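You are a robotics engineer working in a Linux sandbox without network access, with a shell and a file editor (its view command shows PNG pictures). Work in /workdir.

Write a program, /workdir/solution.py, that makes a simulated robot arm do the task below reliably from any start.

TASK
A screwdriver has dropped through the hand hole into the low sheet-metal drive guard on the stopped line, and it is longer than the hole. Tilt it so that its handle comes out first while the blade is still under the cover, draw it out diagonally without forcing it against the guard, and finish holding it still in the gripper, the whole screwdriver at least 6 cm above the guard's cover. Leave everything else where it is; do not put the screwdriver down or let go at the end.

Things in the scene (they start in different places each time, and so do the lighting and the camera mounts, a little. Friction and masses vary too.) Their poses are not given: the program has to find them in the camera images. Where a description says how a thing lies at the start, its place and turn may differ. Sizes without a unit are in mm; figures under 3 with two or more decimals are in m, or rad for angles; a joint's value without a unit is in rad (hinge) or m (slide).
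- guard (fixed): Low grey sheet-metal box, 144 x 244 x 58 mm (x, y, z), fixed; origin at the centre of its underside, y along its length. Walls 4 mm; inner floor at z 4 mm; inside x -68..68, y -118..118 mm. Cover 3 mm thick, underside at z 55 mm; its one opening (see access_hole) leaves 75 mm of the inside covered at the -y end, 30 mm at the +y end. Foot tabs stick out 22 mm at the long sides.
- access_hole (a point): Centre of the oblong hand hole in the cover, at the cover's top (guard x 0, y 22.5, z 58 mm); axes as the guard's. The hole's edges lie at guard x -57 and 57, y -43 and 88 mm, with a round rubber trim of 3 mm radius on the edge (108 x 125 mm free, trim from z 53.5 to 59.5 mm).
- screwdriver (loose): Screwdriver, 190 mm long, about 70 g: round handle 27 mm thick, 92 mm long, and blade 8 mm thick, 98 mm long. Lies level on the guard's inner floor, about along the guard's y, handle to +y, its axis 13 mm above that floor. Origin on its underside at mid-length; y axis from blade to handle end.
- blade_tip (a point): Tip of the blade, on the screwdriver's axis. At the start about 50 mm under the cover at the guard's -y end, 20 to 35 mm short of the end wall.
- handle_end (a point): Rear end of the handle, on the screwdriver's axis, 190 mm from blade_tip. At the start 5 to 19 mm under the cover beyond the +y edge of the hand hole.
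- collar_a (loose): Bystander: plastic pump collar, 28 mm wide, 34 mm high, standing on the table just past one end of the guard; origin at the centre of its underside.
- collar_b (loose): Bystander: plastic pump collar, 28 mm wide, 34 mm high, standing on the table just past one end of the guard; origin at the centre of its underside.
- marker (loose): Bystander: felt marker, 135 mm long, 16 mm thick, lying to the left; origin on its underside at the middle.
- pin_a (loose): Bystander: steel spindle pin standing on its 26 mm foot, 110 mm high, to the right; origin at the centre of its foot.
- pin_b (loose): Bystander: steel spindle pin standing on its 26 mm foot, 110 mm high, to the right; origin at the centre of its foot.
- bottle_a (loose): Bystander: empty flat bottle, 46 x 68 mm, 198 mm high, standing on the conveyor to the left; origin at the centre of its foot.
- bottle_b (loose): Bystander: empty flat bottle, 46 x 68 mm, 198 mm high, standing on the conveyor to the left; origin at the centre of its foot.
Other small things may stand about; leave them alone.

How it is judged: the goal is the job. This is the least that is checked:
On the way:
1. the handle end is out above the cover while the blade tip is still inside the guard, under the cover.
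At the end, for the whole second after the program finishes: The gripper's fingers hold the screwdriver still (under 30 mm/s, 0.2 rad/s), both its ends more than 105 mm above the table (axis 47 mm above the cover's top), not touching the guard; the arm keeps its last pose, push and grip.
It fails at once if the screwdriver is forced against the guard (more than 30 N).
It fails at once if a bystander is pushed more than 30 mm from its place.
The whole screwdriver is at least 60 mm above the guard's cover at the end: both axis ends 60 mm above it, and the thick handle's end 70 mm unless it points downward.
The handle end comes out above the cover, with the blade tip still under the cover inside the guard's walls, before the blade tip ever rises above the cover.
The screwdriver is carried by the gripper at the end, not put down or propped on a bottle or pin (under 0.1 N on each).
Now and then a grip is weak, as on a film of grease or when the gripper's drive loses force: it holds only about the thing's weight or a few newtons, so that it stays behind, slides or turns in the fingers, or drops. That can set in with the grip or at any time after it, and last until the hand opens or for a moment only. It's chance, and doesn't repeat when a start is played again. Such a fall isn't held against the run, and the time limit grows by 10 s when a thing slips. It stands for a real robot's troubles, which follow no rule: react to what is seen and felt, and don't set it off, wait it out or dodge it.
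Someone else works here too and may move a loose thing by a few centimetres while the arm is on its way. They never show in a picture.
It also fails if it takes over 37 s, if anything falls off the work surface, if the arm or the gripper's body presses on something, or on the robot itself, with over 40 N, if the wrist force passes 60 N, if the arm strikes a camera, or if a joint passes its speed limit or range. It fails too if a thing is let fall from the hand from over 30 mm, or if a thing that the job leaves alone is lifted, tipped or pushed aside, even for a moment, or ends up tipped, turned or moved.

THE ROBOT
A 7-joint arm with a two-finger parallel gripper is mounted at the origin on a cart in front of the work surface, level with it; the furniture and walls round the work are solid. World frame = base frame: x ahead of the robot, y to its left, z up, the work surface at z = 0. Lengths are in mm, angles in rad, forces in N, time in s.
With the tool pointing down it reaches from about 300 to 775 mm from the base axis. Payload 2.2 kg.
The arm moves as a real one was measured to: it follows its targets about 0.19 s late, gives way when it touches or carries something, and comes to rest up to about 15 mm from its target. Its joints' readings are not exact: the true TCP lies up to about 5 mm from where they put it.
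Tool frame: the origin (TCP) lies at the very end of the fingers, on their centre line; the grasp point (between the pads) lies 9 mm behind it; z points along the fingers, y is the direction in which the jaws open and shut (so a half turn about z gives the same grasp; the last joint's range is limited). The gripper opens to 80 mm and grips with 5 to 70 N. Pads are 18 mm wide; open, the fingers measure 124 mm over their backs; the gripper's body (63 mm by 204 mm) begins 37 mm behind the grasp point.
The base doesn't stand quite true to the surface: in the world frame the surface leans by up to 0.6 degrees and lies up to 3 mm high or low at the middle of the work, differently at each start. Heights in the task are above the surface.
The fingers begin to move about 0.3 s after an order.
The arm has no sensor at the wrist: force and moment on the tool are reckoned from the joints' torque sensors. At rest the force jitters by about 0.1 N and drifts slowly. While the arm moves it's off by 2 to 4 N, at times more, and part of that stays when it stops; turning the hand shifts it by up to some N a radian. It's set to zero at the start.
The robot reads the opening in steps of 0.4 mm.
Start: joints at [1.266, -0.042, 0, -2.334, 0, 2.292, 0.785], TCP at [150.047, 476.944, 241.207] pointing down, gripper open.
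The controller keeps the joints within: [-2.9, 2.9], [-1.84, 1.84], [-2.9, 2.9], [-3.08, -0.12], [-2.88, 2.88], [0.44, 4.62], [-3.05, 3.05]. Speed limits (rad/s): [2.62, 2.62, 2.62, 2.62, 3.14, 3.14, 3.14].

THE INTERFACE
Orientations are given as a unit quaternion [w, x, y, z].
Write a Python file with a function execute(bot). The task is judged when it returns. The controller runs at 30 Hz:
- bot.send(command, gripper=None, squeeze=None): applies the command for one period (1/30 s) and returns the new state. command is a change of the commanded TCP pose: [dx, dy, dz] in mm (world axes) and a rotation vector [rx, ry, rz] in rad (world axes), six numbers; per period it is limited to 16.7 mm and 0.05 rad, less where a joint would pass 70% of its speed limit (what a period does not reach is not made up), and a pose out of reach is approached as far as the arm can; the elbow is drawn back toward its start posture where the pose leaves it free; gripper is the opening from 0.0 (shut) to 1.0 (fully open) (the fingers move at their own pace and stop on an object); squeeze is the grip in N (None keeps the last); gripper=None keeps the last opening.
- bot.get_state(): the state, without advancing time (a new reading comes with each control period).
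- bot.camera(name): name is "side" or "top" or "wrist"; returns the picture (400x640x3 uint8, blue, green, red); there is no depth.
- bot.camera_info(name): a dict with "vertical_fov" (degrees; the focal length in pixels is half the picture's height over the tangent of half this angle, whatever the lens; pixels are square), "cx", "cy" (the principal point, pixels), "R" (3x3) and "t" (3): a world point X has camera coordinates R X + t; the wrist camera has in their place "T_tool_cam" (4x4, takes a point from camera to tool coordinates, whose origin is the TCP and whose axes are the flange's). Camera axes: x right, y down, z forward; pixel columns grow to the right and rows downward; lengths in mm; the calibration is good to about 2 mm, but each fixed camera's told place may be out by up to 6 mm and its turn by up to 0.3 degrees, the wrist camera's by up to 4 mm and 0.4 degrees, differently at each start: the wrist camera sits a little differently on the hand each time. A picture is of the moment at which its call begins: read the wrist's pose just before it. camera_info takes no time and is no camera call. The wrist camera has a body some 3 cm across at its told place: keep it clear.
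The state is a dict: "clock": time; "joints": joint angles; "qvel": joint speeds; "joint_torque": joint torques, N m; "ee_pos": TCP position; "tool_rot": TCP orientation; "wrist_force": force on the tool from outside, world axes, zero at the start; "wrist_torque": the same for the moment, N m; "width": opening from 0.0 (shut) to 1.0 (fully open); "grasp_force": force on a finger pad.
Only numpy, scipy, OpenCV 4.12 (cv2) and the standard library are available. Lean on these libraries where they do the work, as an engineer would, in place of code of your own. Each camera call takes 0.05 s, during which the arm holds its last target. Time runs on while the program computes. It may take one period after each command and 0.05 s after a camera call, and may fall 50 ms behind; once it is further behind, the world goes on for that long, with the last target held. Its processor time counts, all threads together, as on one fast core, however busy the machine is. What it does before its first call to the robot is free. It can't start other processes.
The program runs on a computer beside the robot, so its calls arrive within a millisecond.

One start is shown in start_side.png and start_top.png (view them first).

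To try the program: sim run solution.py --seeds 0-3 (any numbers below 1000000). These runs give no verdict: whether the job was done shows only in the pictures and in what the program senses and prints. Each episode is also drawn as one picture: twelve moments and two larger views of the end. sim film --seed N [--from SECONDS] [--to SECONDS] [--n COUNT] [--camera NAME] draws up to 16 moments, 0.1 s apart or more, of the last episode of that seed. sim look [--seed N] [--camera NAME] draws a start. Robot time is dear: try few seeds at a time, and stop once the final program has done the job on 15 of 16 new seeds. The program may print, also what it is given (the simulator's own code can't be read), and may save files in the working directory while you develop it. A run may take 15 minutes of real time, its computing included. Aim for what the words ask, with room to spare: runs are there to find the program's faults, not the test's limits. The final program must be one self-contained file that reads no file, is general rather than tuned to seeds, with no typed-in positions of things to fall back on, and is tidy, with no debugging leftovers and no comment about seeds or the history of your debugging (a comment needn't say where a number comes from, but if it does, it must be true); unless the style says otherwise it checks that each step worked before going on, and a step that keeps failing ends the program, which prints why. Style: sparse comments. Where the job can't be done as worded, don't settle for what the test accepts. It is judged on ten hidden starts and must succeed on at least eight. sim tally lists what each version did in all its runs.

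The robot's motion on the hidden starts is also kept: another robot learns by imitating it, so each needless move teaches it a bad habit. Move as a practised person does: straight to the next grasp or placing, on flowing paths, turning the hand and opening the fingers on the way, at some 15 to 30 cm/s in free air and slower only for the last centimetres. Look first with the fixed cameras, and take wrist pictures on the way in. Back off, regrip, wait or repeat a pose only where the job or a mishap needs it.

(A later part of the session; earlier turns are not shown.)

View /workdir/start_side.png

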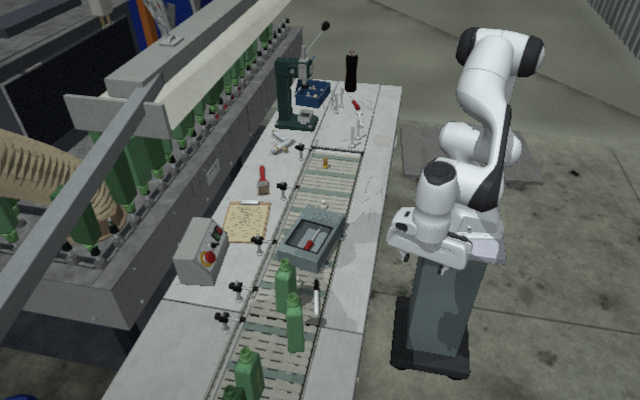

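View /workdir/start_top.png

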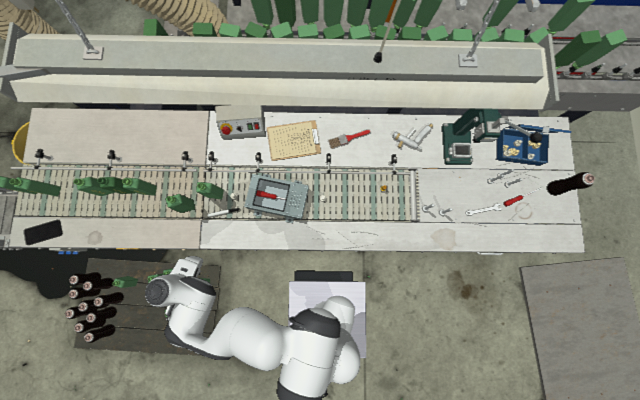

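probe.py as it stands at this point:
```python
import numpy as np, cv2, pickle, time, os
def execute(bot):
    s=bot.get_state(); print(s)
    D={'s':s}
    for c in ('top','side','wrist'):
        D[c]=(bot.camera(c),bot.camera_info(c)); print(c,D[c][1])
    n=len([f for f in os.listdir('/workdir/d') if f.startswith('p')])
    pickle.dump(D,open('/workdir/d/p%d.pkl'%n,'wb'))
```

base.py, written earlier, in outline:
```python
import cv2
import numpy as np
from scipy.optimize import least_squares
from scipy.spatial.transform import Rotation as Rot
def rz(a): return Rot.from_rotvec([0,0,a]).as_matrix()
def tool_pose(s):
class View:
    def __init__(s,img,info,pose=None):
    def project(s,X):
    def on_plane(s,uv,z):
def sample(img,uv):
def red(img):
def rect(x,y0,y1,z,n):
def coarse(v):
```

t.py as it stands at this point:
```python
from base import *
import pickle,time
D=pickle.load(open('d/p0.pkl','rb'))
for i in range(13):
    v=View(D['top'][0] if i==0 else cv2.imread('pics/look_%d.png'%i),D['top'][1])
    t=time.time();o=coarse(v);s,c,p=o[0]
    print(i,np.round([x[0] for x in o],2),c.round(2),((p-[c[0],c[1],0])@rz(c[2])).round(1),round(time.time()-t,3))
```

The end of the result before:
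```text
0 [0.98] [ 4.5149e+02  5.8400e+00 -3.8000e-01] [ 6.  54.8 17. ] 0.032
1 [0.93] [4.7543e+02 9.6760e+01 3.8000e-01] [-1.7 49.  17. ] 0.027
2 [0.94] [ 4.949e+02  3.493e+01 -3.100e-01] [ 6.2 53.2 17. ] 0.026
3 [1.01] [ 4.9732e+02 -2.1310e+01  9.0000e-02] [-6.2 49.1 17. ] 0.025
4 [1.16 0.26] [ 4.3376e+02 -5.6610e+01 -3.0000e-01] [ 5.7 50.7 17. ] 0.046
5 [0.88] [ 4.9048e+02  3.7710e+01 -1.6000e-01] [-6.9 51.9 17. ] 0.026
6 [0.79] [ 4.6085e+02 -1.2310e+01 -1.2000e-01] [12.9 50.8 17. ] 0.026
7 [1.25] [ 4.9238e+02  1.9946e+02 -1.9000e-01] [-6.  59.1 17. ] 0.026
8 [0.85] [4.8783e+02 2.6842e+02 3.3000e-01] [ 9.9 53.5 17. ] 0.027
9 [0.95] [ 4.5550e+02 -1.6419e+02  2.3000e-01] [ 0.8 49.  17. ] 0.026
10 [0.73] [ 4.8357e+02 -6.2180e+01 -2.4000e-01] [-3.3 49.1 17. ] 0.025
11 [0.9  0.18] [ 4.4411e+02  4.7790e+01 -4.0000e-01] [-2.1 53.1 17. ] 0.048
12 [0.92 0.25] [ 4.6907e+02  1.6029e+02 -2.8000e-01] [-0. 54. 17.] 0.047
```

```bash
cd /workdir; cat base.py > probe.py; cat >> probe.py <<'E'
import pickle,os
def execute(bot):
    s=bot.get_state(); D={'pics':[],'log':[]}
    for c in ('top','side'): D[c]=(bot.camera(c),bot.camera_info(c))
    D['wi']=bot.camera_info('wrist')
    def pic():
        s=bot.get_state(); D['pics'].append((s,bot.camera('wrist')))
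    pic()
    sc,c,p=coarse(View(*D['top']))[0]; D['c']=c;D['p']=p
    G=rz(c[2]); R1=G@np.array([[0,1,0],[1,0,0],[0,0,-1.]])
    cur=list(tool_pose(s))
    def go(p1,R1,T,grip=None,ctrl=None,hold=15):
        p0,R0=cur; rv=Rot.from_matrix(R1@R0.T).as_rotvec(); n=int(T*30)
        ctrl=(p0+p1)/2 if ctrl is None else ctrl
        for i in range(1,n+1+hold):
            u=min(i/n,1); u=u**3*(10-15*u+6*u*u)
            q=(1-u)**2*p0+2*u*(1-u)*ctrl+u*u*p1; R=Rot.from_rotvec(rv*u).as_matrix()@R0
            s=bot.send(np.r_[q-cur[0],Rot.from_matrix(R@cur[1].T).as_rotvec()],gripper=grip)
            cur[:]=q,R; D['log'].append((q,R,s))
        pic()
    t=p+G@[0,-15,0]
    go(np.r_[t[:2],160],R1,2.6,ctrl=np.r_[t[:2],260])
    go(np.r_[t[:2],110],R1,.7,grip=.5)
    go(np.r_[t[:2],75],R1,.7)
    go(np.r_[t[:2],35],R1,.7)
    n=len([f for f in os.listdir('/workdir/d') if f.startswith('q')])
    pickle.dump(D,open('/workdir/d/q%d.pkl'%n,'wb'))
E
sim run probe.py --seeds 1-2; cat > t.py <<'E'
from base import *
import pickle
L=[]
for k in range(2):
    D=pickle.load(open('d/q%d.pkl'%k,'rb')); print(D['wi'])
    L.append(np.vstack([p[1] for p in D['pics']]))
    for q,R,s in D['log'][::5]:
        p,Rm=tool_pose(s)
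        print(round(s['clock'],2),q.round(1),(p-q).round(1),np.degrees(Rot.from_matrix(Rm@R.T).as_rotvec()).round(2),s['wrist_force'].round(1),round(s['width']*80,1))
cv2.imwrite('v.png',np.hstack(L))
E
python3 t.py
```

View /workdir/v.png

```text
seed 1: ran (8.35 s)
  peaks (forces smoothed over 0.04 s; joint_speed as a share of its limit): {'wrist_N': 1.15, 'joint_speed': 0.4}
seed 2: ran (8.35 s)
  peaks (forces smoothed over 0.04 s; joint_speed as a share of its limit): {'wrist_N': 1.4, 'joint_speed': 0.32}
seed 1 drawn, picture: /workdir/pics/film_3_1.png
seed 2 drawn, picture: /workdir/pics/film_3_2.png
2 run
{'vertical_fov': 63.257478622994775, 'cx': 318.7802059844248, 'cy': 197.41919348017134, 'T_tool_cam': array([[ 3.56648157e-04, -9.31222233e-01, -3.64451678e-01,
         7.96501761e+01],
       [ 9.99999934e-01,  3.56840103e-04,  6.68146082e-05,
         2.47125982e+01],
       [ 6.78317260e-05, -3.64451678e-01,  9.31222299e-01,
        -9.23668411e+01],
       [ 0.00000000e+00,  0.00000000e+00,  0.00000000e+00,
         1.00000000e+00]])}
0.18 [150.3 477.3 242. ] [-0.  0. -0.] [-0. -0. -0.] [ 0.   0.1 -0. ] 80.1
0.35 [152.5 474.3 242.1] [-2.2  2.9 -0.1] [ 0.    0.   -0.16] [0.2 0.5 0. ] 80.1
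0.52 [162.6 461.1 242.7] [-10.4  15.6  -0.8] [ 0.    0.01 -1.02] [-2.2  1.1  0.8] 80.1
0.68 [183.6 433.4 243.7] [-21.6  36.   -3.4] [-0.24  0.13 -2.09] [-1.5  2.6 -0.5] 80.1
0.85 [215.3 391.8 244.6] [-30.8  54.9  -5.6] [-0.6   0.39 -3.27] [-1.1  2.3  0.5] 80.1
1.02 [254.7 340.1 244.3] [-34.8  67.2  -4.4] [-0.83  0.42 -4.45] [0.4 2.2 0.4] 80.1
1.18 [297.  284.5 241.7] [-34.4  69.8  -0.6] [-0.89  0.4  -5.49] [-0.5  3.2  0.2] 80.1
1.35 [337.3 231.5 235.8] [-31.9  62.8   4.7] [-0.86  0.52 -6.26] [ 0.1  2.8 -0.3] 80.1
1.52 [371.4 186.7 226.3] [-28.5  50.   10.7] [-0.65  0.76 -6.62] [1.6 1.8 0.7] 80.1
1.68 [396.9 153.2 213.8] [-24.3  36.3  17.3] [ 0.09  0.68 -6.53] [ 0.6  2.3 -0.5] 80.1
1.85 [413.6 131.3 199.6] [-19.4  23.   21.9] [ 0.61  0.33 -5.94] [2.  3.2 0.6] 80.1
2.02 [422.7 119.3 185.7] [-14.5  11.3  21.2] [ 0.22 -0.1  -4.81] [ 1.   3.7 -0.8] 80.1
2.18 [426.7 114.  173.9] [-10.5   4.5  17.9] [-0.02 -0.12 -3.67] [0.7 2.8 0.5] 80.1
2.35 [428.  112.4 165.6] [-6.8 -0.1 13.2] [-0.21 -0.01 -2.61] [ 3.6  4.2 -0. ] 80.1
2.52 [428.2 112.1 161.3] [-4.8 -1.6  8.1] [-0.41  0.11 -1.58] [1.5 3.7 1.3] 80.1
2.68 [428.2 112.1 160. ] [-4.1 -1.5  3.9] [-0.58  0.21 -0.76] [1.7 3.2 0.6] 80.1
2.85 [428.2 112.1 160. ] [-3.8 -1.4  2. ] [-0.67  0.27 -0.37] [1.5 4.4 0.9] 80.1
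3.02 [428.2 112.1 160. ] [-3.4 -1.5  2.1] [-0.68  0.25 -0.28] [0.9 4.1 1.4] 80.1
3.18 [428.2 112.1 160. ] [-3.3 -1.6  2.3] [-0.68  0.22 -0.26] [1.1 4.7 1.1] 80.1
3.4 [428.2 112.1 158.8] [-3.2 -1.7  3.7] [-0.69  0.19 -0.26] [0.6 4.5 1.4] 80.1
3.57 [428.2 112.1 145.7] [-2.9 -1.5 16.1] [-0.64  0.15 -0.27] [2.2 4.8 1. ] 80.1
3.73 [428.2 112.1 124.3] [-0.8 -0.6 30.1] [-0.39 -0.12 -0.29] [2.8 4.1 1.1] 70.9
3.9 [428.2 112.1 111.2] [-0.  -0.1 24.5] [-0.33 -0.19 -0.26] [2.  3.5 2.3] 54.3
4.07 [428.2 112.1 110. ] [-1.1 -0.6  7.3] [-0.68  0.16 -0.2 ] [ 3.   5.7 -0.2] 41.3
4.23 [428.2 112.1 110. ] [-2.2 -1.2  0.3] [-0.91  0.43 -0.19] [ 2.5  3.1 -0.1] 39.9
4.4 [428.2 112.1 110. ] [-2.  -1.4  0.2] [-0.83  0.44 -0.26] [1.1 4.1 0. ] 39.9
4.62 [428.2 112.1 109.7] [-1.9 -1.4  0.3] [-0.74  0.46 -0.3 ] [0.9 3.3 0.1] 39.9
4.78 [428.2 112.1 102.7] [-1.8 -1.2  7.4] [-0.67  0.44 -0.31] [1.2 3.9 0.5] 39.9
4.95 [428.2 112.1  87.9] [-0.8 -0.7 20. ] [-0.58  0.17 -0.28] [2.5 2.3 1. ] 39.9
5.12 [428.2 112.1  76.8] [-0.5 -0.5 20.3] [-0.5  -0.01 -0.24] [3.  4.9 3. ] 39.9
5.28 [428.2 112.1  75. ] [-2.2 -1.1  8.2] [-0.66  0.16 -0.2 ] [2.5 3.8 0.3] 39.9
5.45 [428.2 112.1  75. ] [-3.5 -1.7  1.5] [-0.79  0.4  -0.19] [1.6 2.1 1.9] 39.9
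5.62 [428.2 112.1  75. ] [-2.8 -1.5  1.5] [-0.7   0.39 -0.23] [0.6 3.3 1.2] 39.9
5.83 [428.2 112.1  75. ] [-2.2 -1.2  1.7] [-0.58  0.36 -0.28] [1.1 2.8 1.4] 39.9
6.0 [428.2 112.1  69.2] [-2.3 -1.1  7.4] [-0.52  0.38 -0.3 ] [-0.4  2.8  1.5] 39.9
6.17 [428.2 112.1  53.2] [-1.9 -0.8 21.2] [-0.44  0.2  -0.29] [0.4 2.5 1.9] 39.9
6.33 [428.2 112.1  38.7] [-2.5 -1.1 24.4] [-0.5  -0.04 -0.23] [2.1 3.7 1.7] 39.9
6.5 [428.2 112.1  35. ] [-4.4 -1.8 12. ] [-0.64  0.11 -0.17] [3.  2.9 1.6] 39.9
6.67 [428.2 112.1  35. ] [-4.2 -2.1  2.9] [-0.77  0.39 -0.17] [2.1 4.6 2.4] 39.9
6.83 [428.2 112.1  35. ] [-2.7 -1.7  1.9] [-0.72  0.39 -0.2 ] [1.8 4.9 1.1] 39.9
7.0 [428.2 112.1  35. ] [-2.  -1.4  2.2] [-0.64  0.33 -0.23] [3.7 4.3 1.2] 39.9
{'vertical_fov': 63.257478622994775, 'cx': 318.7802059844248, 'cy': 197.41919348017134, 'T_tool_cam': array([[ 3.56648157e-04, -9.31222233e-01, -3.64451678e-01,
         7.96498270e+01],
       [ 9.99999934e-01,  3.56840103e-04,  6.68146082e-05,
         2.47134252e+01],
       [ 6.78317260e-05, -3.64451678e-01,  9.31222299e-01,
        -9.23676231e+01],
       [ 0.00000000e+00,  0.00000000e+00,  0.00000000e+00,
         1.00000000e+00]])}
0.18 [150.3 477.3 242. ] [-0.  0. -0.] [ 0.  0. -0.] [-0.1 -0.3 -0.1] 80.1
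0.35 [153.1 473.9 242.1] [-2.7  3.4 -0.1] [0. 0. 0.] [ 0.2 -0.5 -0.2] 80.1
0.52 [165.7 458.7 242.7] [-12.8  17.7  -0.8] [-0.    0.01 -0.24] [-1.8 -0.7  0.1] 80.1
0.68 [191.8 427.1 243.8] [-27.   40.6  -3.7] [-0.27  0.16 -0.48] [-0.9  1.6  0.3] 80.1
0.85 [231.3 379.3 244.6] [-38.5  61.8  -5.8] [-0.64  0.42 -0.63] [-2.6  3.  -0.1] 80.1
1.02 [280.3 320.1 244.3] [-43.8  75.2  -4.3] [-0.85  0.42 -0.8 ] [-0.8  0.6  1. ] 80.1
1.18 [333.  256.4 241.7] [-44.3  77.3  -0.2] [-0.82  0.41 -0.99] [-2.1  0.4 -0.3] 80.1
1.35 [383.2 195.7 235.8] [-42.9  68.8   5.7] [-0.61  0.58 -1.12] [-0.7  0.3  0.3] 80.1
1.52 [425.7 144.4 226.3] [-41.7  54.8  12.3] [ 0.11  0.68 -1.13] [1.2 0.5 1.9] 80.1
1.68 [457.5 105.9 213.8] [-39.3  38.   18.7] [ 0.66  0.18 -0.81] [-0.9 -0.4 -0.4] 80.1
1.85 [478.2  80.9 199.6] [-31.6  23.2  23.1] [ 0.48 -0.23 -0.49] [-1.1 -0.5 -0. ] 80.1
2.02 [489.6  67.1 185.7] [-21.8  12.9  23.2] [ 0.24 -0.21 -0.31] [ 0.2 -0.6  0.6] 80.1
2.18 [494.6  61.1 173.9] [-13.1   4.3  19.2] [-0.16 -0.03 -0.26] [-0.7 -0.4  1.6] 80.1
2.35 [496.1  59.2 165.6] [-7.7 -0.1 13.5] [-0.51  0.18 -0.22] [ 0.1 -1.1  0.8] 80.1
2.52 [496.4  58.9 161.3] [-5.3 -1.2  7.7] [-0.72  0.34 -0.2 ] [ 0.1  0.4 -0.9] 80.1
2.68 [496.4  58.9 160. ] [-4.5 -1.3  3.5] [-0.83  0.44 -0.21] [-0.3 -1.6  2.7] 80.1
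2.85 [496.4  58.9 160. ] [-4.1 -1.2  2. ] [-0.79  0.49 -0.21] [ 0.2 -0.8  1.5] 80.1
3.02 [496.4  58.9 160. ] [-3.7 -1.   2. ] [-0.66  0.49 -0.25] [ 0.3 -1.1  0.5] 80.1
3.18 [496.4  58.9 160. ] [-3.5 -0.8  1.9] [-0.53  0.51 -0.27] [ 0.7 -1.7  1.2] 80.1
3.4 [496.4  58.9 158.8] [-3.4 -0.6  2.8] [-0.39  0.54 -0.29] [ 1.8 -1.8  1.4] 80.1
3.57 [496.4  58.9 145.7] [-3.1 -0.4 15.4] [-0.31  0.47 -0.3 ] [ 0.7 -1.5  2.5] 80.1
3.73 [496.4  58.9 124.3] [-1.1 -0.5 29.8] [-0.47  0.15 -0.27] [-0.8 -0.6  1.8] 70.9
3.9 [496.4  58.9 111.2] [-0.2 -0.4 24.1] [-0.64  0.07 -0.23] [ 0.4 -0.9  2.3] 54.3
4.07 [496.4  58.9 110. ] [-1.1 -0.8  6.6] [-0.91  0.4  -0.19] [1.3 0.1 1.8] 41.3
4.23 [496.4  58.9 110. ] [-2.  -1.2  0. ] [-0.98  0.64 -0.19] [-0.7  0.1  2.3] 39.9
4.4 [496.4  58.9 110. ] [-1.8 -1.2 -0.2] [-0.82  0.62 -0.26] [2.6 0.1 3. ] 39.9
4.62 [496.4  58.9 109.7] [-1.8 -0.9 -0.2] [-0.62  0.63 -0.32] [2.  0.7 3.4] 39.9
4.78 [496.4  58.9 102.7] [-1.7 -0.6  6.7] [-0.5   0.62 -0.34] [ 2.4 -0.2  2.2] 39.9
4.95 [496.4  58.9  87.9] [-0.9 -0.2 19.6] [-0.39  0.4  -0.34] [ 0.5 -1.3  1.9] 39.9
5.12 [496.4  58.9  76.8] [-0.6 -0.4 20.1] [-0.5   0.23 -0.3 ] [-0.7 -0.6  0.8] 39.9
5.28 [496.4  58.9  75. ] [-2.  -0.9  7.8] [-0.69  0.39 -0.24] [-0.2 -0.1  0.6] 39.9
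5.45 [496.4  58.9  75. ] [-3.3 -1.1  1.3] [-0.72  0.59 -0.24] [-0.3 -0.1  0.7] 39.9
5.62 [496.4  58.9  75. ] [-3.  -0.9  1.2] [-0.59  0.58 -0.29] [-0.6 -0.7  1.5] 39.9
5.83 [496.4  58.9  75. ] [-2.5 -0.6  1.4] [-0.43  0.56 -0.34] [-0.5 -1.6  2.5] 39.9
6.0 [496.4  58.9  69.2] [-2.5 -0.5  7.1] [-0.33  0.57 -0.37] [-0.6 -1.   2.3] 39.9
6.17 [496.4  58.9  53.2] [-2.1 -0.1 21. ] [-0.24  0.4  -0.38] [ 0.3 -1.2  1.9] 39.9
6.33 [496.4  58.9  38.7] [-2.6 -0.3 24.1] [-0.28  0.22 -0.36] [ 1.5 -1.   0.8] 39.9
6.5 [496.4  58.9  35. ] [-4.8 -0.9 11.4] [-0.42  0.37 -0.33] [-1.2 -1.9  0.7] 39.9
6.67 [496.4  58.9  35. ] [-4.8 -1.   2.4] [-0.47  0.61 -0.33] [-0.1 -0.8  0.4] 39.9
6.83 [496.4  58.9  35. ] [-3.3 -0.7  1.9] [-0.39  0.55 -0.36] [ 0.3 -1.4  1.2] 39.9
7.0 [496.4  58.9  35. ] [-2.4 -0.4  2.3] [-0.29  0.47 -0.39] [-0.7 -0.8  0.9] 39.9
```

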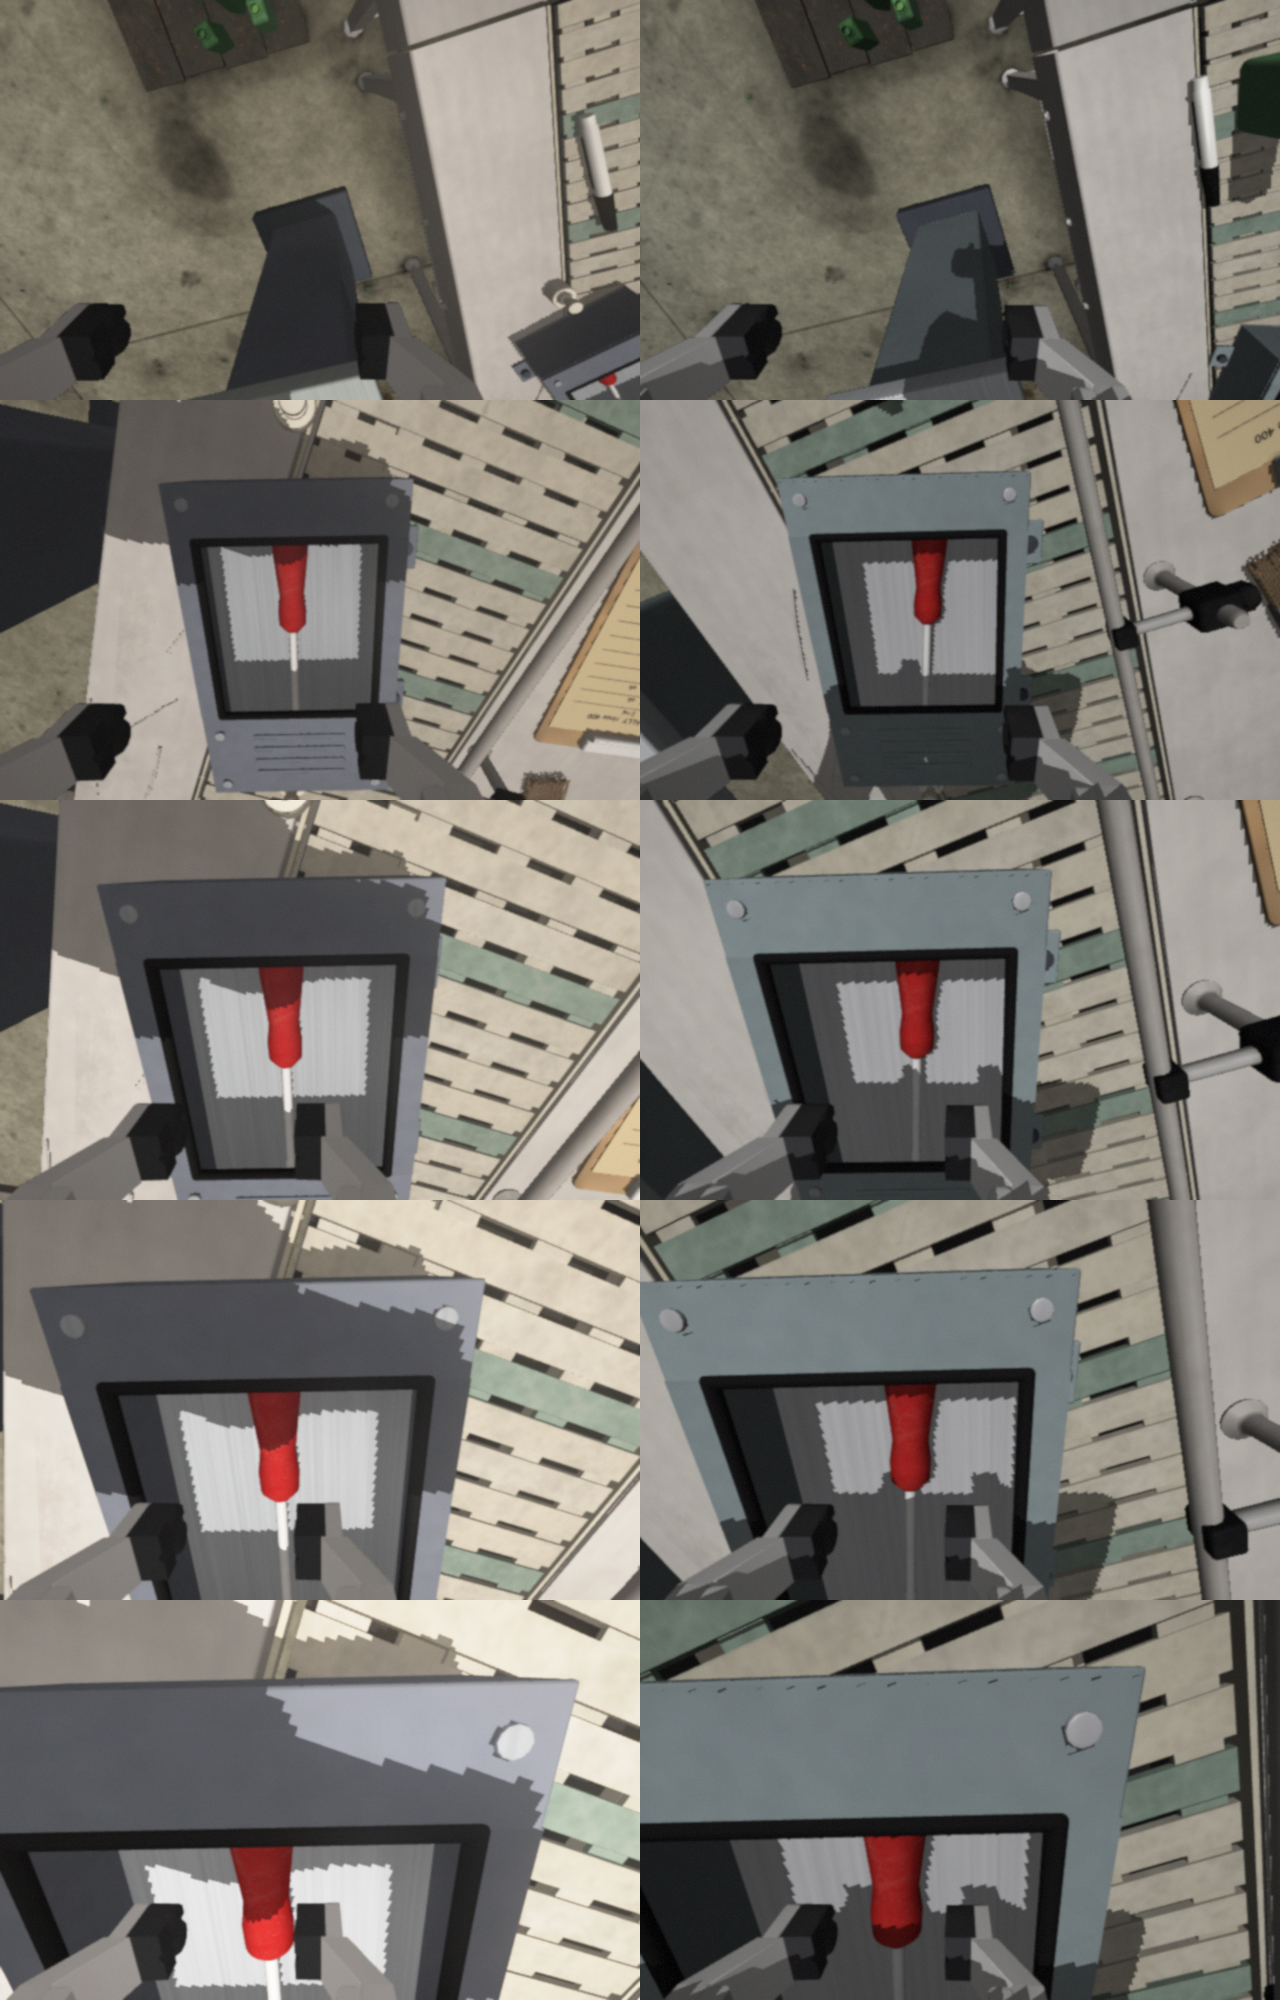

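```bash
cd /workdir; cat > t.py <<'E'
from base import *
import pickle
L=[]
for k in range(2):
    D=pickle.load(open('d/q%d.pkl'%k,'rb'))
    for j in (0,3):
        im=D['pics'][j][1][270:400,40:440]
        L.append(cv2.resize((255*(im/255.)**.55).astype(np.uint8),None,fx=3.5,fy=3.5,interpolation=cv2.INTER_CUBIC))
cv2.imwrite('v.png',np.vstack(L))
E
python3 t.py
```

View /workdir/v.png

View /workdir/pics/film_3_2.png

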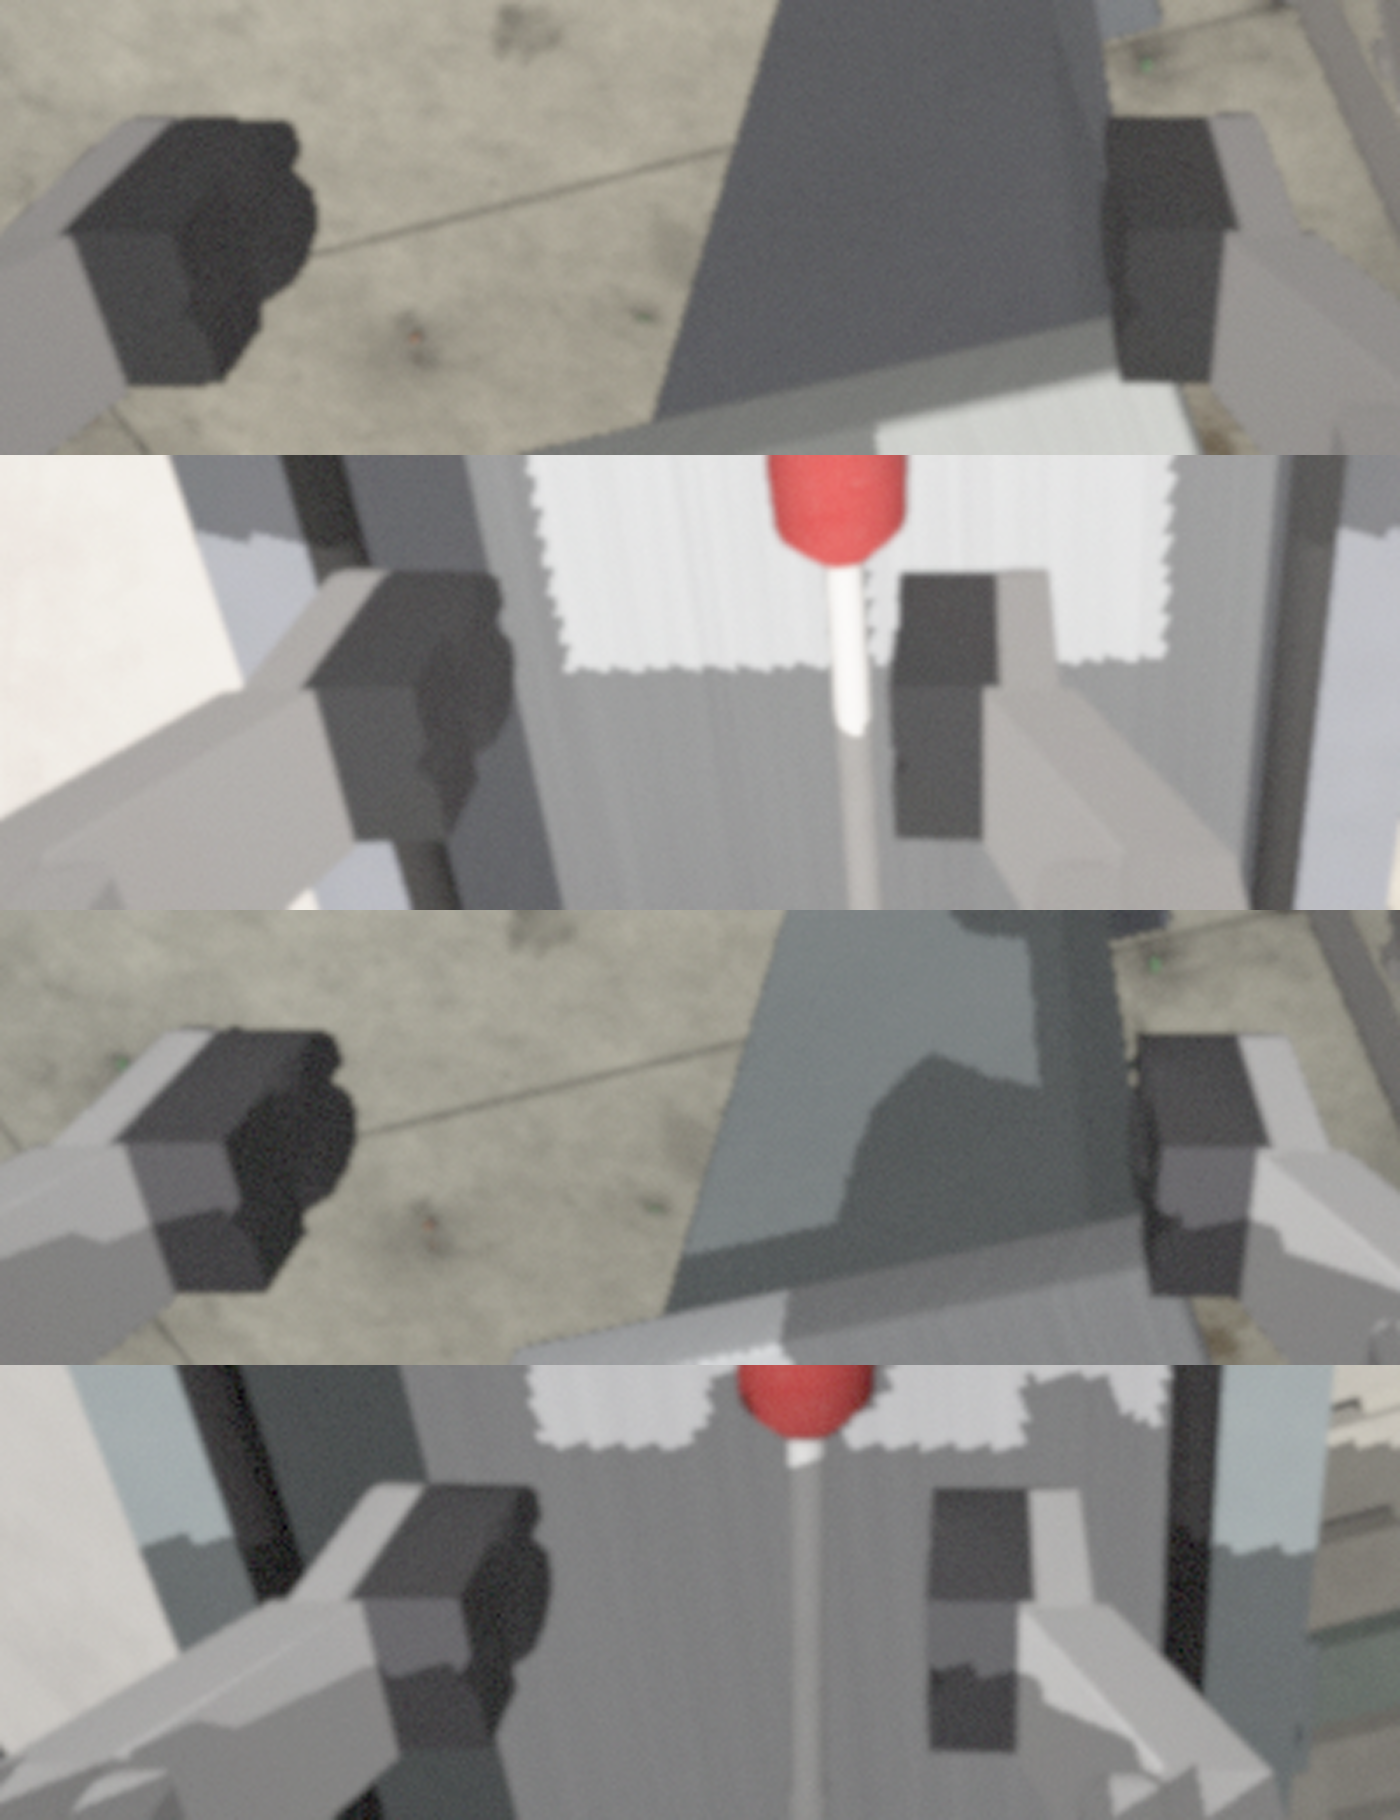

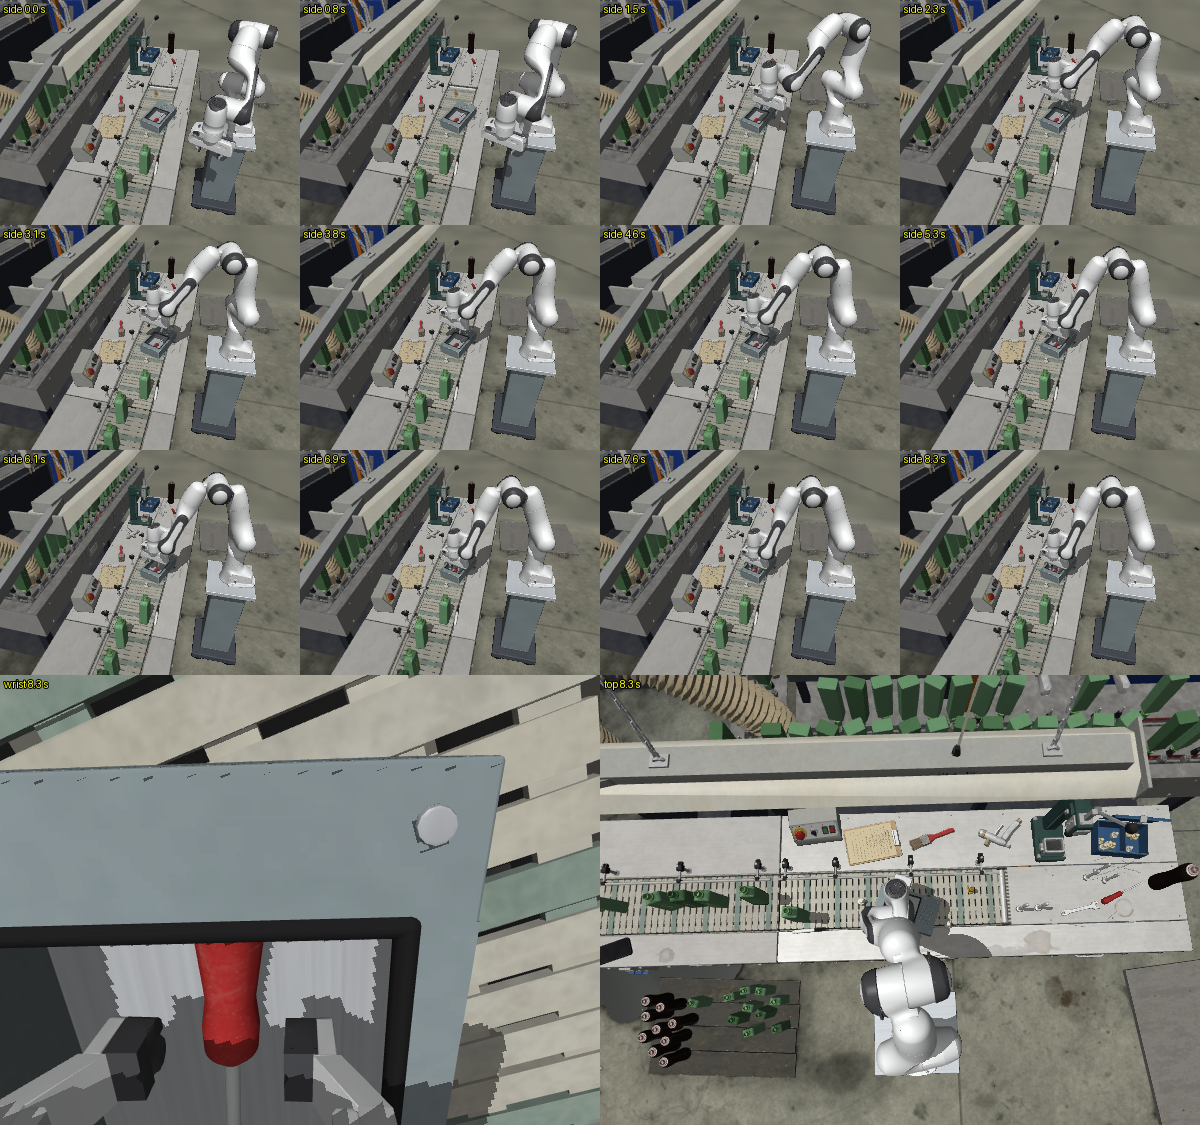

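```bash
cd /workdir; mkdir -p w; for s in $(seq 1 40); do sim look --seed $s --camera wrist >/dev/null; cp pics/look_$s.png w/$s.png; done
cat >> base.py <<'E'
def loggray(img):
    return cv2.GaussianBlur(np.log(cv2.cvtColor(img,cv2.COLOR_BGR2GRAY).astype(np.float32)+8),(0,0),.8)
def edge_points(segs,n):
    segs=np.array(segs,float); u=np.linspace(.12,.88,n)[None,:,None]
    P=segs[:,:1]*(1-u)+segs[:,1:]*u
    D=np.broadcast_to(segs[:,1:]-segs[:,:1],P.shape)
    return P.reshape(-1,3),(D/np.linalg.norm(D,axis=2,keepdims=True)).reshape(-1,3)
def normals(proj,P,D):
    uv=proj(P); d=proj(P+D)-uv; d/=np.linalg.norm(d,axis=1,keepdims=True)
    return uv,np.c_[d[:,1],-d[:,0]]
def find_edges(g,uv,nrm,reach):
    s=np.arange(-reach-1,reach+1.01,.5)
    I=sample(g,uv[:,None]+s[:,None]*nrm[:,None])
    d=I[:,4:]-I[:,:-4]; k=d.argmax(1); i=np.arange(len(k)); kk=np.clip(k,1,d.shape[1]-2)
    a,b,c=d[i,kk-1],d[i,kk],d[i,kk+1]
    off=s[2:-2][kk]+.25*(a-c)/np.minimum(a-2*b+c,-1e-6)
    ok=(k==kk)&(b>.1)&(uv>3).all(1)&(uv<[636,396]).all(1)
    return uv+off[:,None]*nrm,ok
E
cat > t.py <<'E'
from base import *
import pickle
D=pickle.load(open('d/q0.pkl','rb'))
print(np.abs(cv2.imread('w/1.png').astype(int)-D['pics'][0][1]).mean())
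v=View(None,D['wi'],(np.zeros(3),np.eye(3)))
for X in ([9,-40,0],[9,-40,-18],[-9,-40,-18],[9,40,0],[9,40,-18],[-9,40,-18],[9,-47.6,0],[9,-47.6,-18],[-9,-47.6,-18],[9,47.6,0],[9,47.6,-18],[-9,47.6,-18]): print(X,v.project(np.array(X,float)).round(1))
L=[cv2.resize((255*(cv2.imread('w/%d.png'%i)[280:400,30:440]/255.)**.6).astype(np.uint8),None,fx=1,fy=1) for i in range(1,41)]
cv2.imwrite('v.png',np.vstack([np.hstack(L[i:i+4]) for i in range(0,40,4)]))
# guard fit
segs=[[[-59.6,90.6,58],[59.6,90.6,58]],[[59.6,90.6,58],[59.6,-45.6,58]],[[59.6,-45.6,58],[-59.6,-45.6,58]],[[-59.6,-45.6,58],[-59.6,90.6,58]]]
P,Dd=edge_points(segs,20)
for k in range(2):
    D=pickle.load(open('d/q%d.pkl'%k,'rb')); x=np.r_[D['c'][:2],0,D['c'][2]]; print(x)
    for s,img in D['pics'][1:4]:
        v=View(img,D['wi'],tool_pose(s)); g=loggray(img)
        for reach in (12,4,2):
            pr=lambda X,x=x:v.project(X@rz(x[3]).T+x[:3])
            uv,n=normals(pr,P,Dd); e,ok=find_edges(g,uv,n,reach)
            r=least_squares(lambda x:((pr(P,x)-e)*n).sum(1)[ok],x,loss='cauchy',f_scale=.5,x_scale=[1,1,1,.01]); x=r.x
        print(x.round(3),ok.sum(),np.median(abs(r.fun)))
        if k==1: print(r.fun.round(1))
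E
python3 t.py
```

View /workdir/v.png

```text
60.89168880208333
[9, -40, 0] [130.7 290.7]
[9, -40, -18] [ 97.5 329.6]
[-9, -40, -18] [111.8 374.6]
[9, 40, 0] [363.1 290.8]
[9, 40, -18] [371.  329.7]
[-9, 40, -18] [367.6 374.7]
[9, -47.6, 0] [108.6 290.7]
[9, -47.6, -18] [ 71.5 329.6]
[-9, -47.6, -18] [ 87.5 374.6]
[9, 47.6, 0] [385.2 290.8]
[9, 47.6, -18] [396.9 329.7]
[-9, 47.6, -18] [391.9 374.7]
[4.43905708e+02 8.05983795e+01 0.00000000e+00 3.49065850e-01]
[ 5.10005e+02 -1.01881e+02  3.86800e+00  3.59000e-01] 1 4.983538026536588e-07
[ 5.10005e+02 -1.01881e+02  3.86800e+00  3.59000e-01] 0 nan
[ 5.10005e+02 -1.01881e+02  3.86800e+00  3.59000e-01] 0 nan
[ 4.77066667e+02  2.33733329e+01  0.00000000e+00 -3.49065850e-01]
[ 4.72525e+02  1.62260e+01  1.09000e-01 -3.28000e-01] 80 0.2292009100173833
[-0.1 -0.3 -0.1 -0.1 -0.  -0.2 -0.4 -0.2 -0.1 -0.  -0.1 -0.3 -0.3 -0.
 -0.  -0.2 -0.4 -0.3 -0.1 -0.   0.2  0.4  0.5  0.2  0.2  0.3  0.4  0.2
  0.1  0.2  0.4  0.3  0.1  0.1  0.2  0.4  0.2  0.2  0.  -0.2 -0.5 -0.6
 -0.5 -0.5 -0.5 -0.8 -0.2 -0.7 -0.2 -0.4 -0.5 -0.3 -0.4 -0.2 -0.3 -0.1
 -0.1 -0.1 -0.  -0.3  0.4 -0.1 -0.1  0.2  0.4  0.3  0.1  0.3  0.3  0.3
  0.4  0.2  0.4  0.1  0.4  0.1  0.4  0.1  0.1  0.4]
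[ 4.72811e+02  1.77570e+01  6.33000e-01 -3.26000e-01] 67 0.18064325471492568
[-0.2 -0.  -0.2 -0.3  0.  -0.  -0.1 -0.2 -0.1 -0.1 -0.3 -0.  -0.  -0.1
 -0.1 -0.  -0.  -0.2 -0.1 -0.1  0.1  0.3  0.2  0.2  0.3  0.1  0.4  0.2
  0.1  0.3  0.1  0.2  0.2  0.1  0.1 -0.1  0.1 -0.1  0.3 -1.2 -0.6 -0.5
 -0.5 -0.8 -0.8 -0.2 -0.6 -0.5 -0.4 -0.4 -0.4 -0.4 -0.2 -0.2  0.1  0.1
  0.5  0.2  0.2  0.5  0.1  0.2  0.3  0.2  0.2  0.3  0.4]
[ 4.73024e+02  1.85780e+01  7.59000e-01 -3.25000e-01] 47 0.061451591744436984
[-0.3 -0.   0.  -0.1  0.   0.  -0.   0.  -0.3  0.   0.1 -0.3  0.1  0.2
 -0.1  0.1 -0.   0.   0.2  0.3  0.1  0.1  0.  -0.   0.1  0.3 -0.   0.
  0.3 -0.  -0.1 -0.1  0.  -0.3 -1.2 -0.5  0.1 -0.6  0.   0.   0.   0.1
 -0.  -0.   0.1 -0.1  0. ]
numpy/_core/fromnumeric.py:3860: RuntimeWarning: Mean of empty slice.
  return _methods._mean(a, axis=axis, dtype=dtype,
numpy/_core/_methods.py:144: RuntimeWarning: invalid value encountered in scalar divide
  ret = ret.dtype.type(ret / rcount)
```

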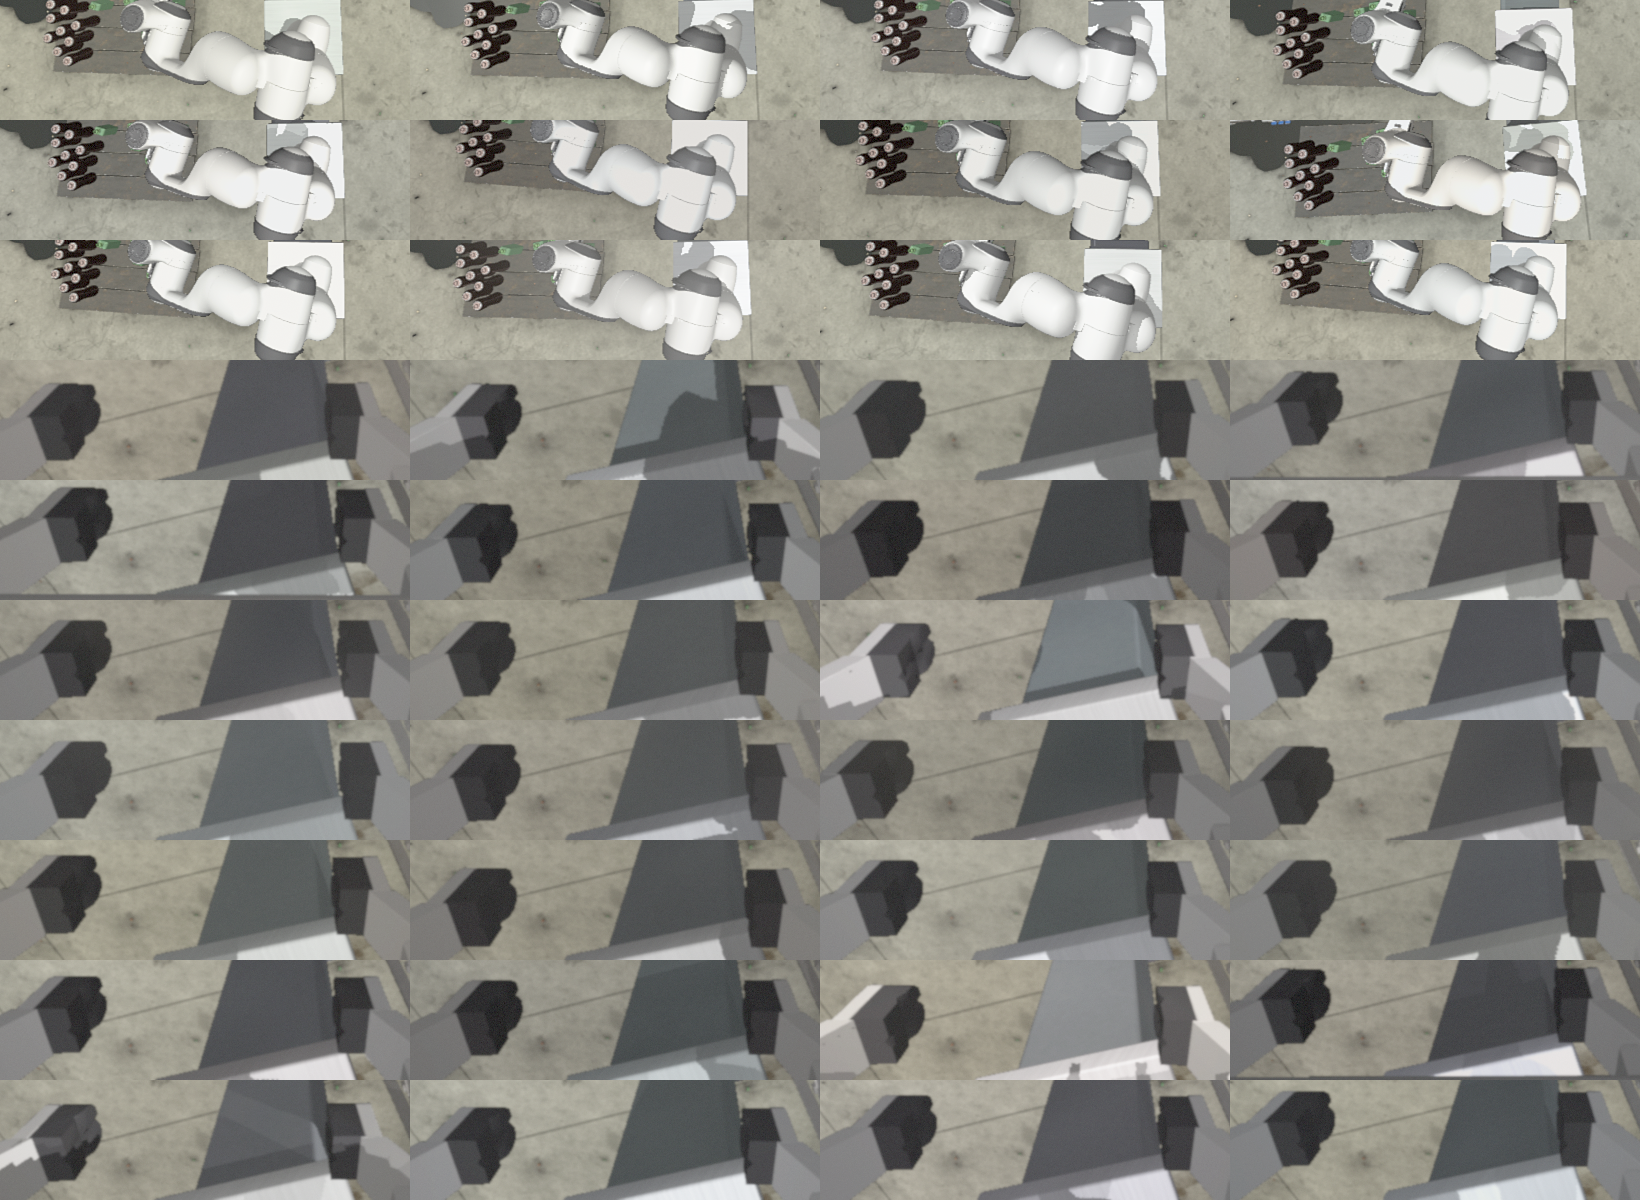

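```bash
cd /workdir; rm w/[1-9].png w/1[012].png; ls pics | head -30 | tr '\n' ' '; cat > t.py <<'E'
from base import *
import pickle
def box(x,y0,y1,z): 
    c=[[-x,y1,z],[x,y1,z],[x,y0,z],[-x,y0,z]]; return [[c[i],c[(i+1)%4]] for i in range(4)]
P,Dd=edge_points(box(59.6,-45.6,90.6,58),30)
P2,D2=edge_points(box(72,-122,122,58),30)
for k in range(2):
    D=pickle.load(open('d/q%d.pkl'%k,'rb')); x=np.r_[D['c'][:2],0,D['c'][2]]; print(x)
    obs=[]
    for j,(s,img) in enumerate(D['pics'][1:5]):
        v=View(img,D['wi'],tool_pose(s)); g=loggray(img)
        if j==0:
            Q=np.concatenate([rect(57,-43,88,57,8),rect(63,-49,94,58,8),rect(51,-37,82,57,8)]);best=(-9,)
            off=np.stack(np.meshgrid(np.arange(-16,17,1.5),np.arange(-16,17,1.5),[0]),-1).reshape(-1,1,3)
            for a in x[3]+np.radians(np.arange(-4,4.1,1)):
                I=sample(g,v.project(off+x[:3]+Q@rz(a).T)).reshape(-1,3,32)
                sc=np.clip(np.minimum(I[:,1],I[:,2])-I[:,0],-.5,.6).mean(1); i=sc.argmax()
                if sc[i]>best[0]: best=(sc[i],np.r_[off[i,0]+x[:3],a])
            x=best[1]; print(best)
        for reach in (5,3,2):
            pr=lambda X,x=x:v.project(X@rz(x[3]).T+x[:3])
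            uv,n=normals(pr,P,Dd); e,ok=find_edges(g,uv,n,reach)
            r=least_squares(lambda y:np.r_[((pr(P,y)-e)*n).sum(1)[ok],(y-x)*.1],x,loss='cauchy',f_scale=.5,x_scale=[1,1,1,.01]); x=r.x
        print(x.round(3),ok.sum(),np.median(abs(r.fun)))
        obs.append((v,P[ok],e[ok],n[ok],0))
        g2=cv2.GaussianBlur(cv2.cvtColor(img,cv2.COLOR_BGR2GRAY).astype(np.float32)/100,(0,0),.8)
        uv,n=normals(pr,P2,D2); e,ok=find_edges(g2,uv,n,6)
        obs.append((v,P2[ok],e[ok],n[ok],1))
    def res(y,m):
        y=y*m; out=[]
        for v,Pp,e,n,kind in obs:
            Pp=Pp+(np.sign(Pp)*[1,1,0]*y[9+kind]*(abs(abs(Pp)-[[59.6,90.6,0],[72,122,0]][kind]).round(3)==0)) + (Pp[:,1:2]==-45.6)*np.array([0,-y[9],0])
            Y=((Pp@rz(y[3]).T+y[:3])@v.R.T+v.t)@Rot.from_rotvec(y[4:7]).as_matrix().T
            q=Y[:,:2]/Y[:,2:]; q=q*(1+y[7]*(q**2).sum(1,keepdims=True))*v.f*(1+y[8])+v.c
            out.append(((q-e)*n).sum(1))
        return np.concatenate(out+[y[4:]*.1])
    for m in ([0,0,0,0,0,0,0],[1,1,1,0,0,0,0],[0,0,0,1,0,0,0],[1,1,1,1,0,0,0],[1,1,1,1,0,1,1],[1,1,1,1,1,1,1]):
        m=np.r_[1,1,1,1,m]
        r=least_squares(res,np.r_[x,np.zeros(7)],args=(m,),loss='cauchy',f_scale=.5,x_scale='jac'); print(np.round(r.x*m,4).tolist(),r.cost)
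E
python3 t.py
```

```text
film_3_1.png film_3_2.png look_1.png look_10.png look_11.png look_12.png look_13.png look_14.png look_15.png look_16.png look_17.png look_18.png look_19.png look_2.png look_20.png look_21.png look_22.png look_23.png look_24.png look_25.png look_26.png look_27.png look_28.png look_29.png look_3.png look_30.png look_31.png look_32.png look_33.png look_34.png [4.43905708e+02 8.05983795e+01 0.00000000e+00 3.49065850e-01]
(np.float32(0.5455948), array([4.48905708e+02, 6.60983795e+01, 0.00000000e+00, 3.66519143e-01]))
[4.48161e+02 6.70670e+01 3.08400e+00 3.64000e-01] 119 0.20978788399102868
[4.48145e+02 6.88470e+01 3.16700e+00 3.66000e-01] 100 0.25522779483460567
[4.48225e+02 6.98020e+01 3.06200e+00 3.68000e-01] 72 0.1428846475435162
[4.48395e+02 7.08050e+01 3.27400e+00 3.73000e-01] 50 0.09500835905831667
[447.662, 69.919, 3.4395, 0.363, 0.0, 0.0, 0.0, 0.0, 0.0, 0.0, 0.0] 151.58442564609987
[454.0002, 72.664, 1.7824, 0.4047, -0.0134, -0.025, 0.0341, 0.0, 0.0, 0.0, 0.0] 82.75425721830763
[447.6083, 69.9771, 3.7845, 0.3633, 0.0, 0.0, 0.0, -0.0067, 0.0, 0.0, 0.0] 151.07386957850173
[454.3656, 72.7341, 1.7485, 0.4076, -0.0133, -0.026, 0.0367, 0.0009, 0.0, 0.0, 0.0] 82.74620331203674
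[492.4888, 93.3277, 4.3861, 0.7611, -0.0196, -0.1524, 0.3639, -0.0324, -0.0, -1.1919, -0.6937] 62.589972876599994
[468.2909, 80.0177, 4.8127, 0.5375, -0.0209, -0.0715, 0.1563, -0.0314, -0.012, -0.6167, 0.1617] 57.481709432142246
[ 4.77066667e+02  2.33733329e+01  0.00000000e+00 -3.49065850e-01]
(np.float32(0.5854089), array([ 4.73066667e+02,  1.48733329e+01,  0.00000000e+00, -3.31612558e-01]))
[ 4.72525e+02  1.62320e+01  1.27000e-01 -3.28000e-01] 120 0.1875689616030327
[ 4.72814e+02  1.77580e+01  6.42000e-01 -3.26000e-01] 101 0.20346300155542302
[ 4.73008e+02  1.85770e+01  7.51000e-01 -3.25000e-01] 70 0.05784334388810028
[ 4.73137e+02  1.95060e+01  1.16900e+00 -3.25000e-01] 46 0.048450426735194126
[473.2976, 19.1643, 0.7688, -0.3245, 0.0, 0.0, 0.0, 0.0, 0.0, 0.0, 0.0] 128.20092219155148
[522.2161, -0.5503, 0.694, 0.0968, -0.0048, -0.1517, 0.3929, 0.0, 0.0, 0.0, 0.0] 86.2598106706568
[473.3098, 18.7996, -0.1068, -0.3249, -0.0, -0.0, 0.0, 0.0157, 0.0, 0.0, 0.0] 120.96526754305253
[525.0005, -0.9866, 0.865, 0.1194, -0.0046, -0.1598, 0.414, -0.0022, 0.0, 0.0, 0.0] 86.06073498363844
[499.4661, 7.9175, 1.0678, -0.0963, -0.0146, -0.0811, 0.2136, -0.0012, -0.0, -0.8921, -0.2862] 56.097522869926955
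[484.3684, 13.7841, 2.4061, -0.2182, -0.0144, -0.0344, 0.1008, -0.0044, -0.0248, 0.3645, 1.1723] 43.205426872627655
```

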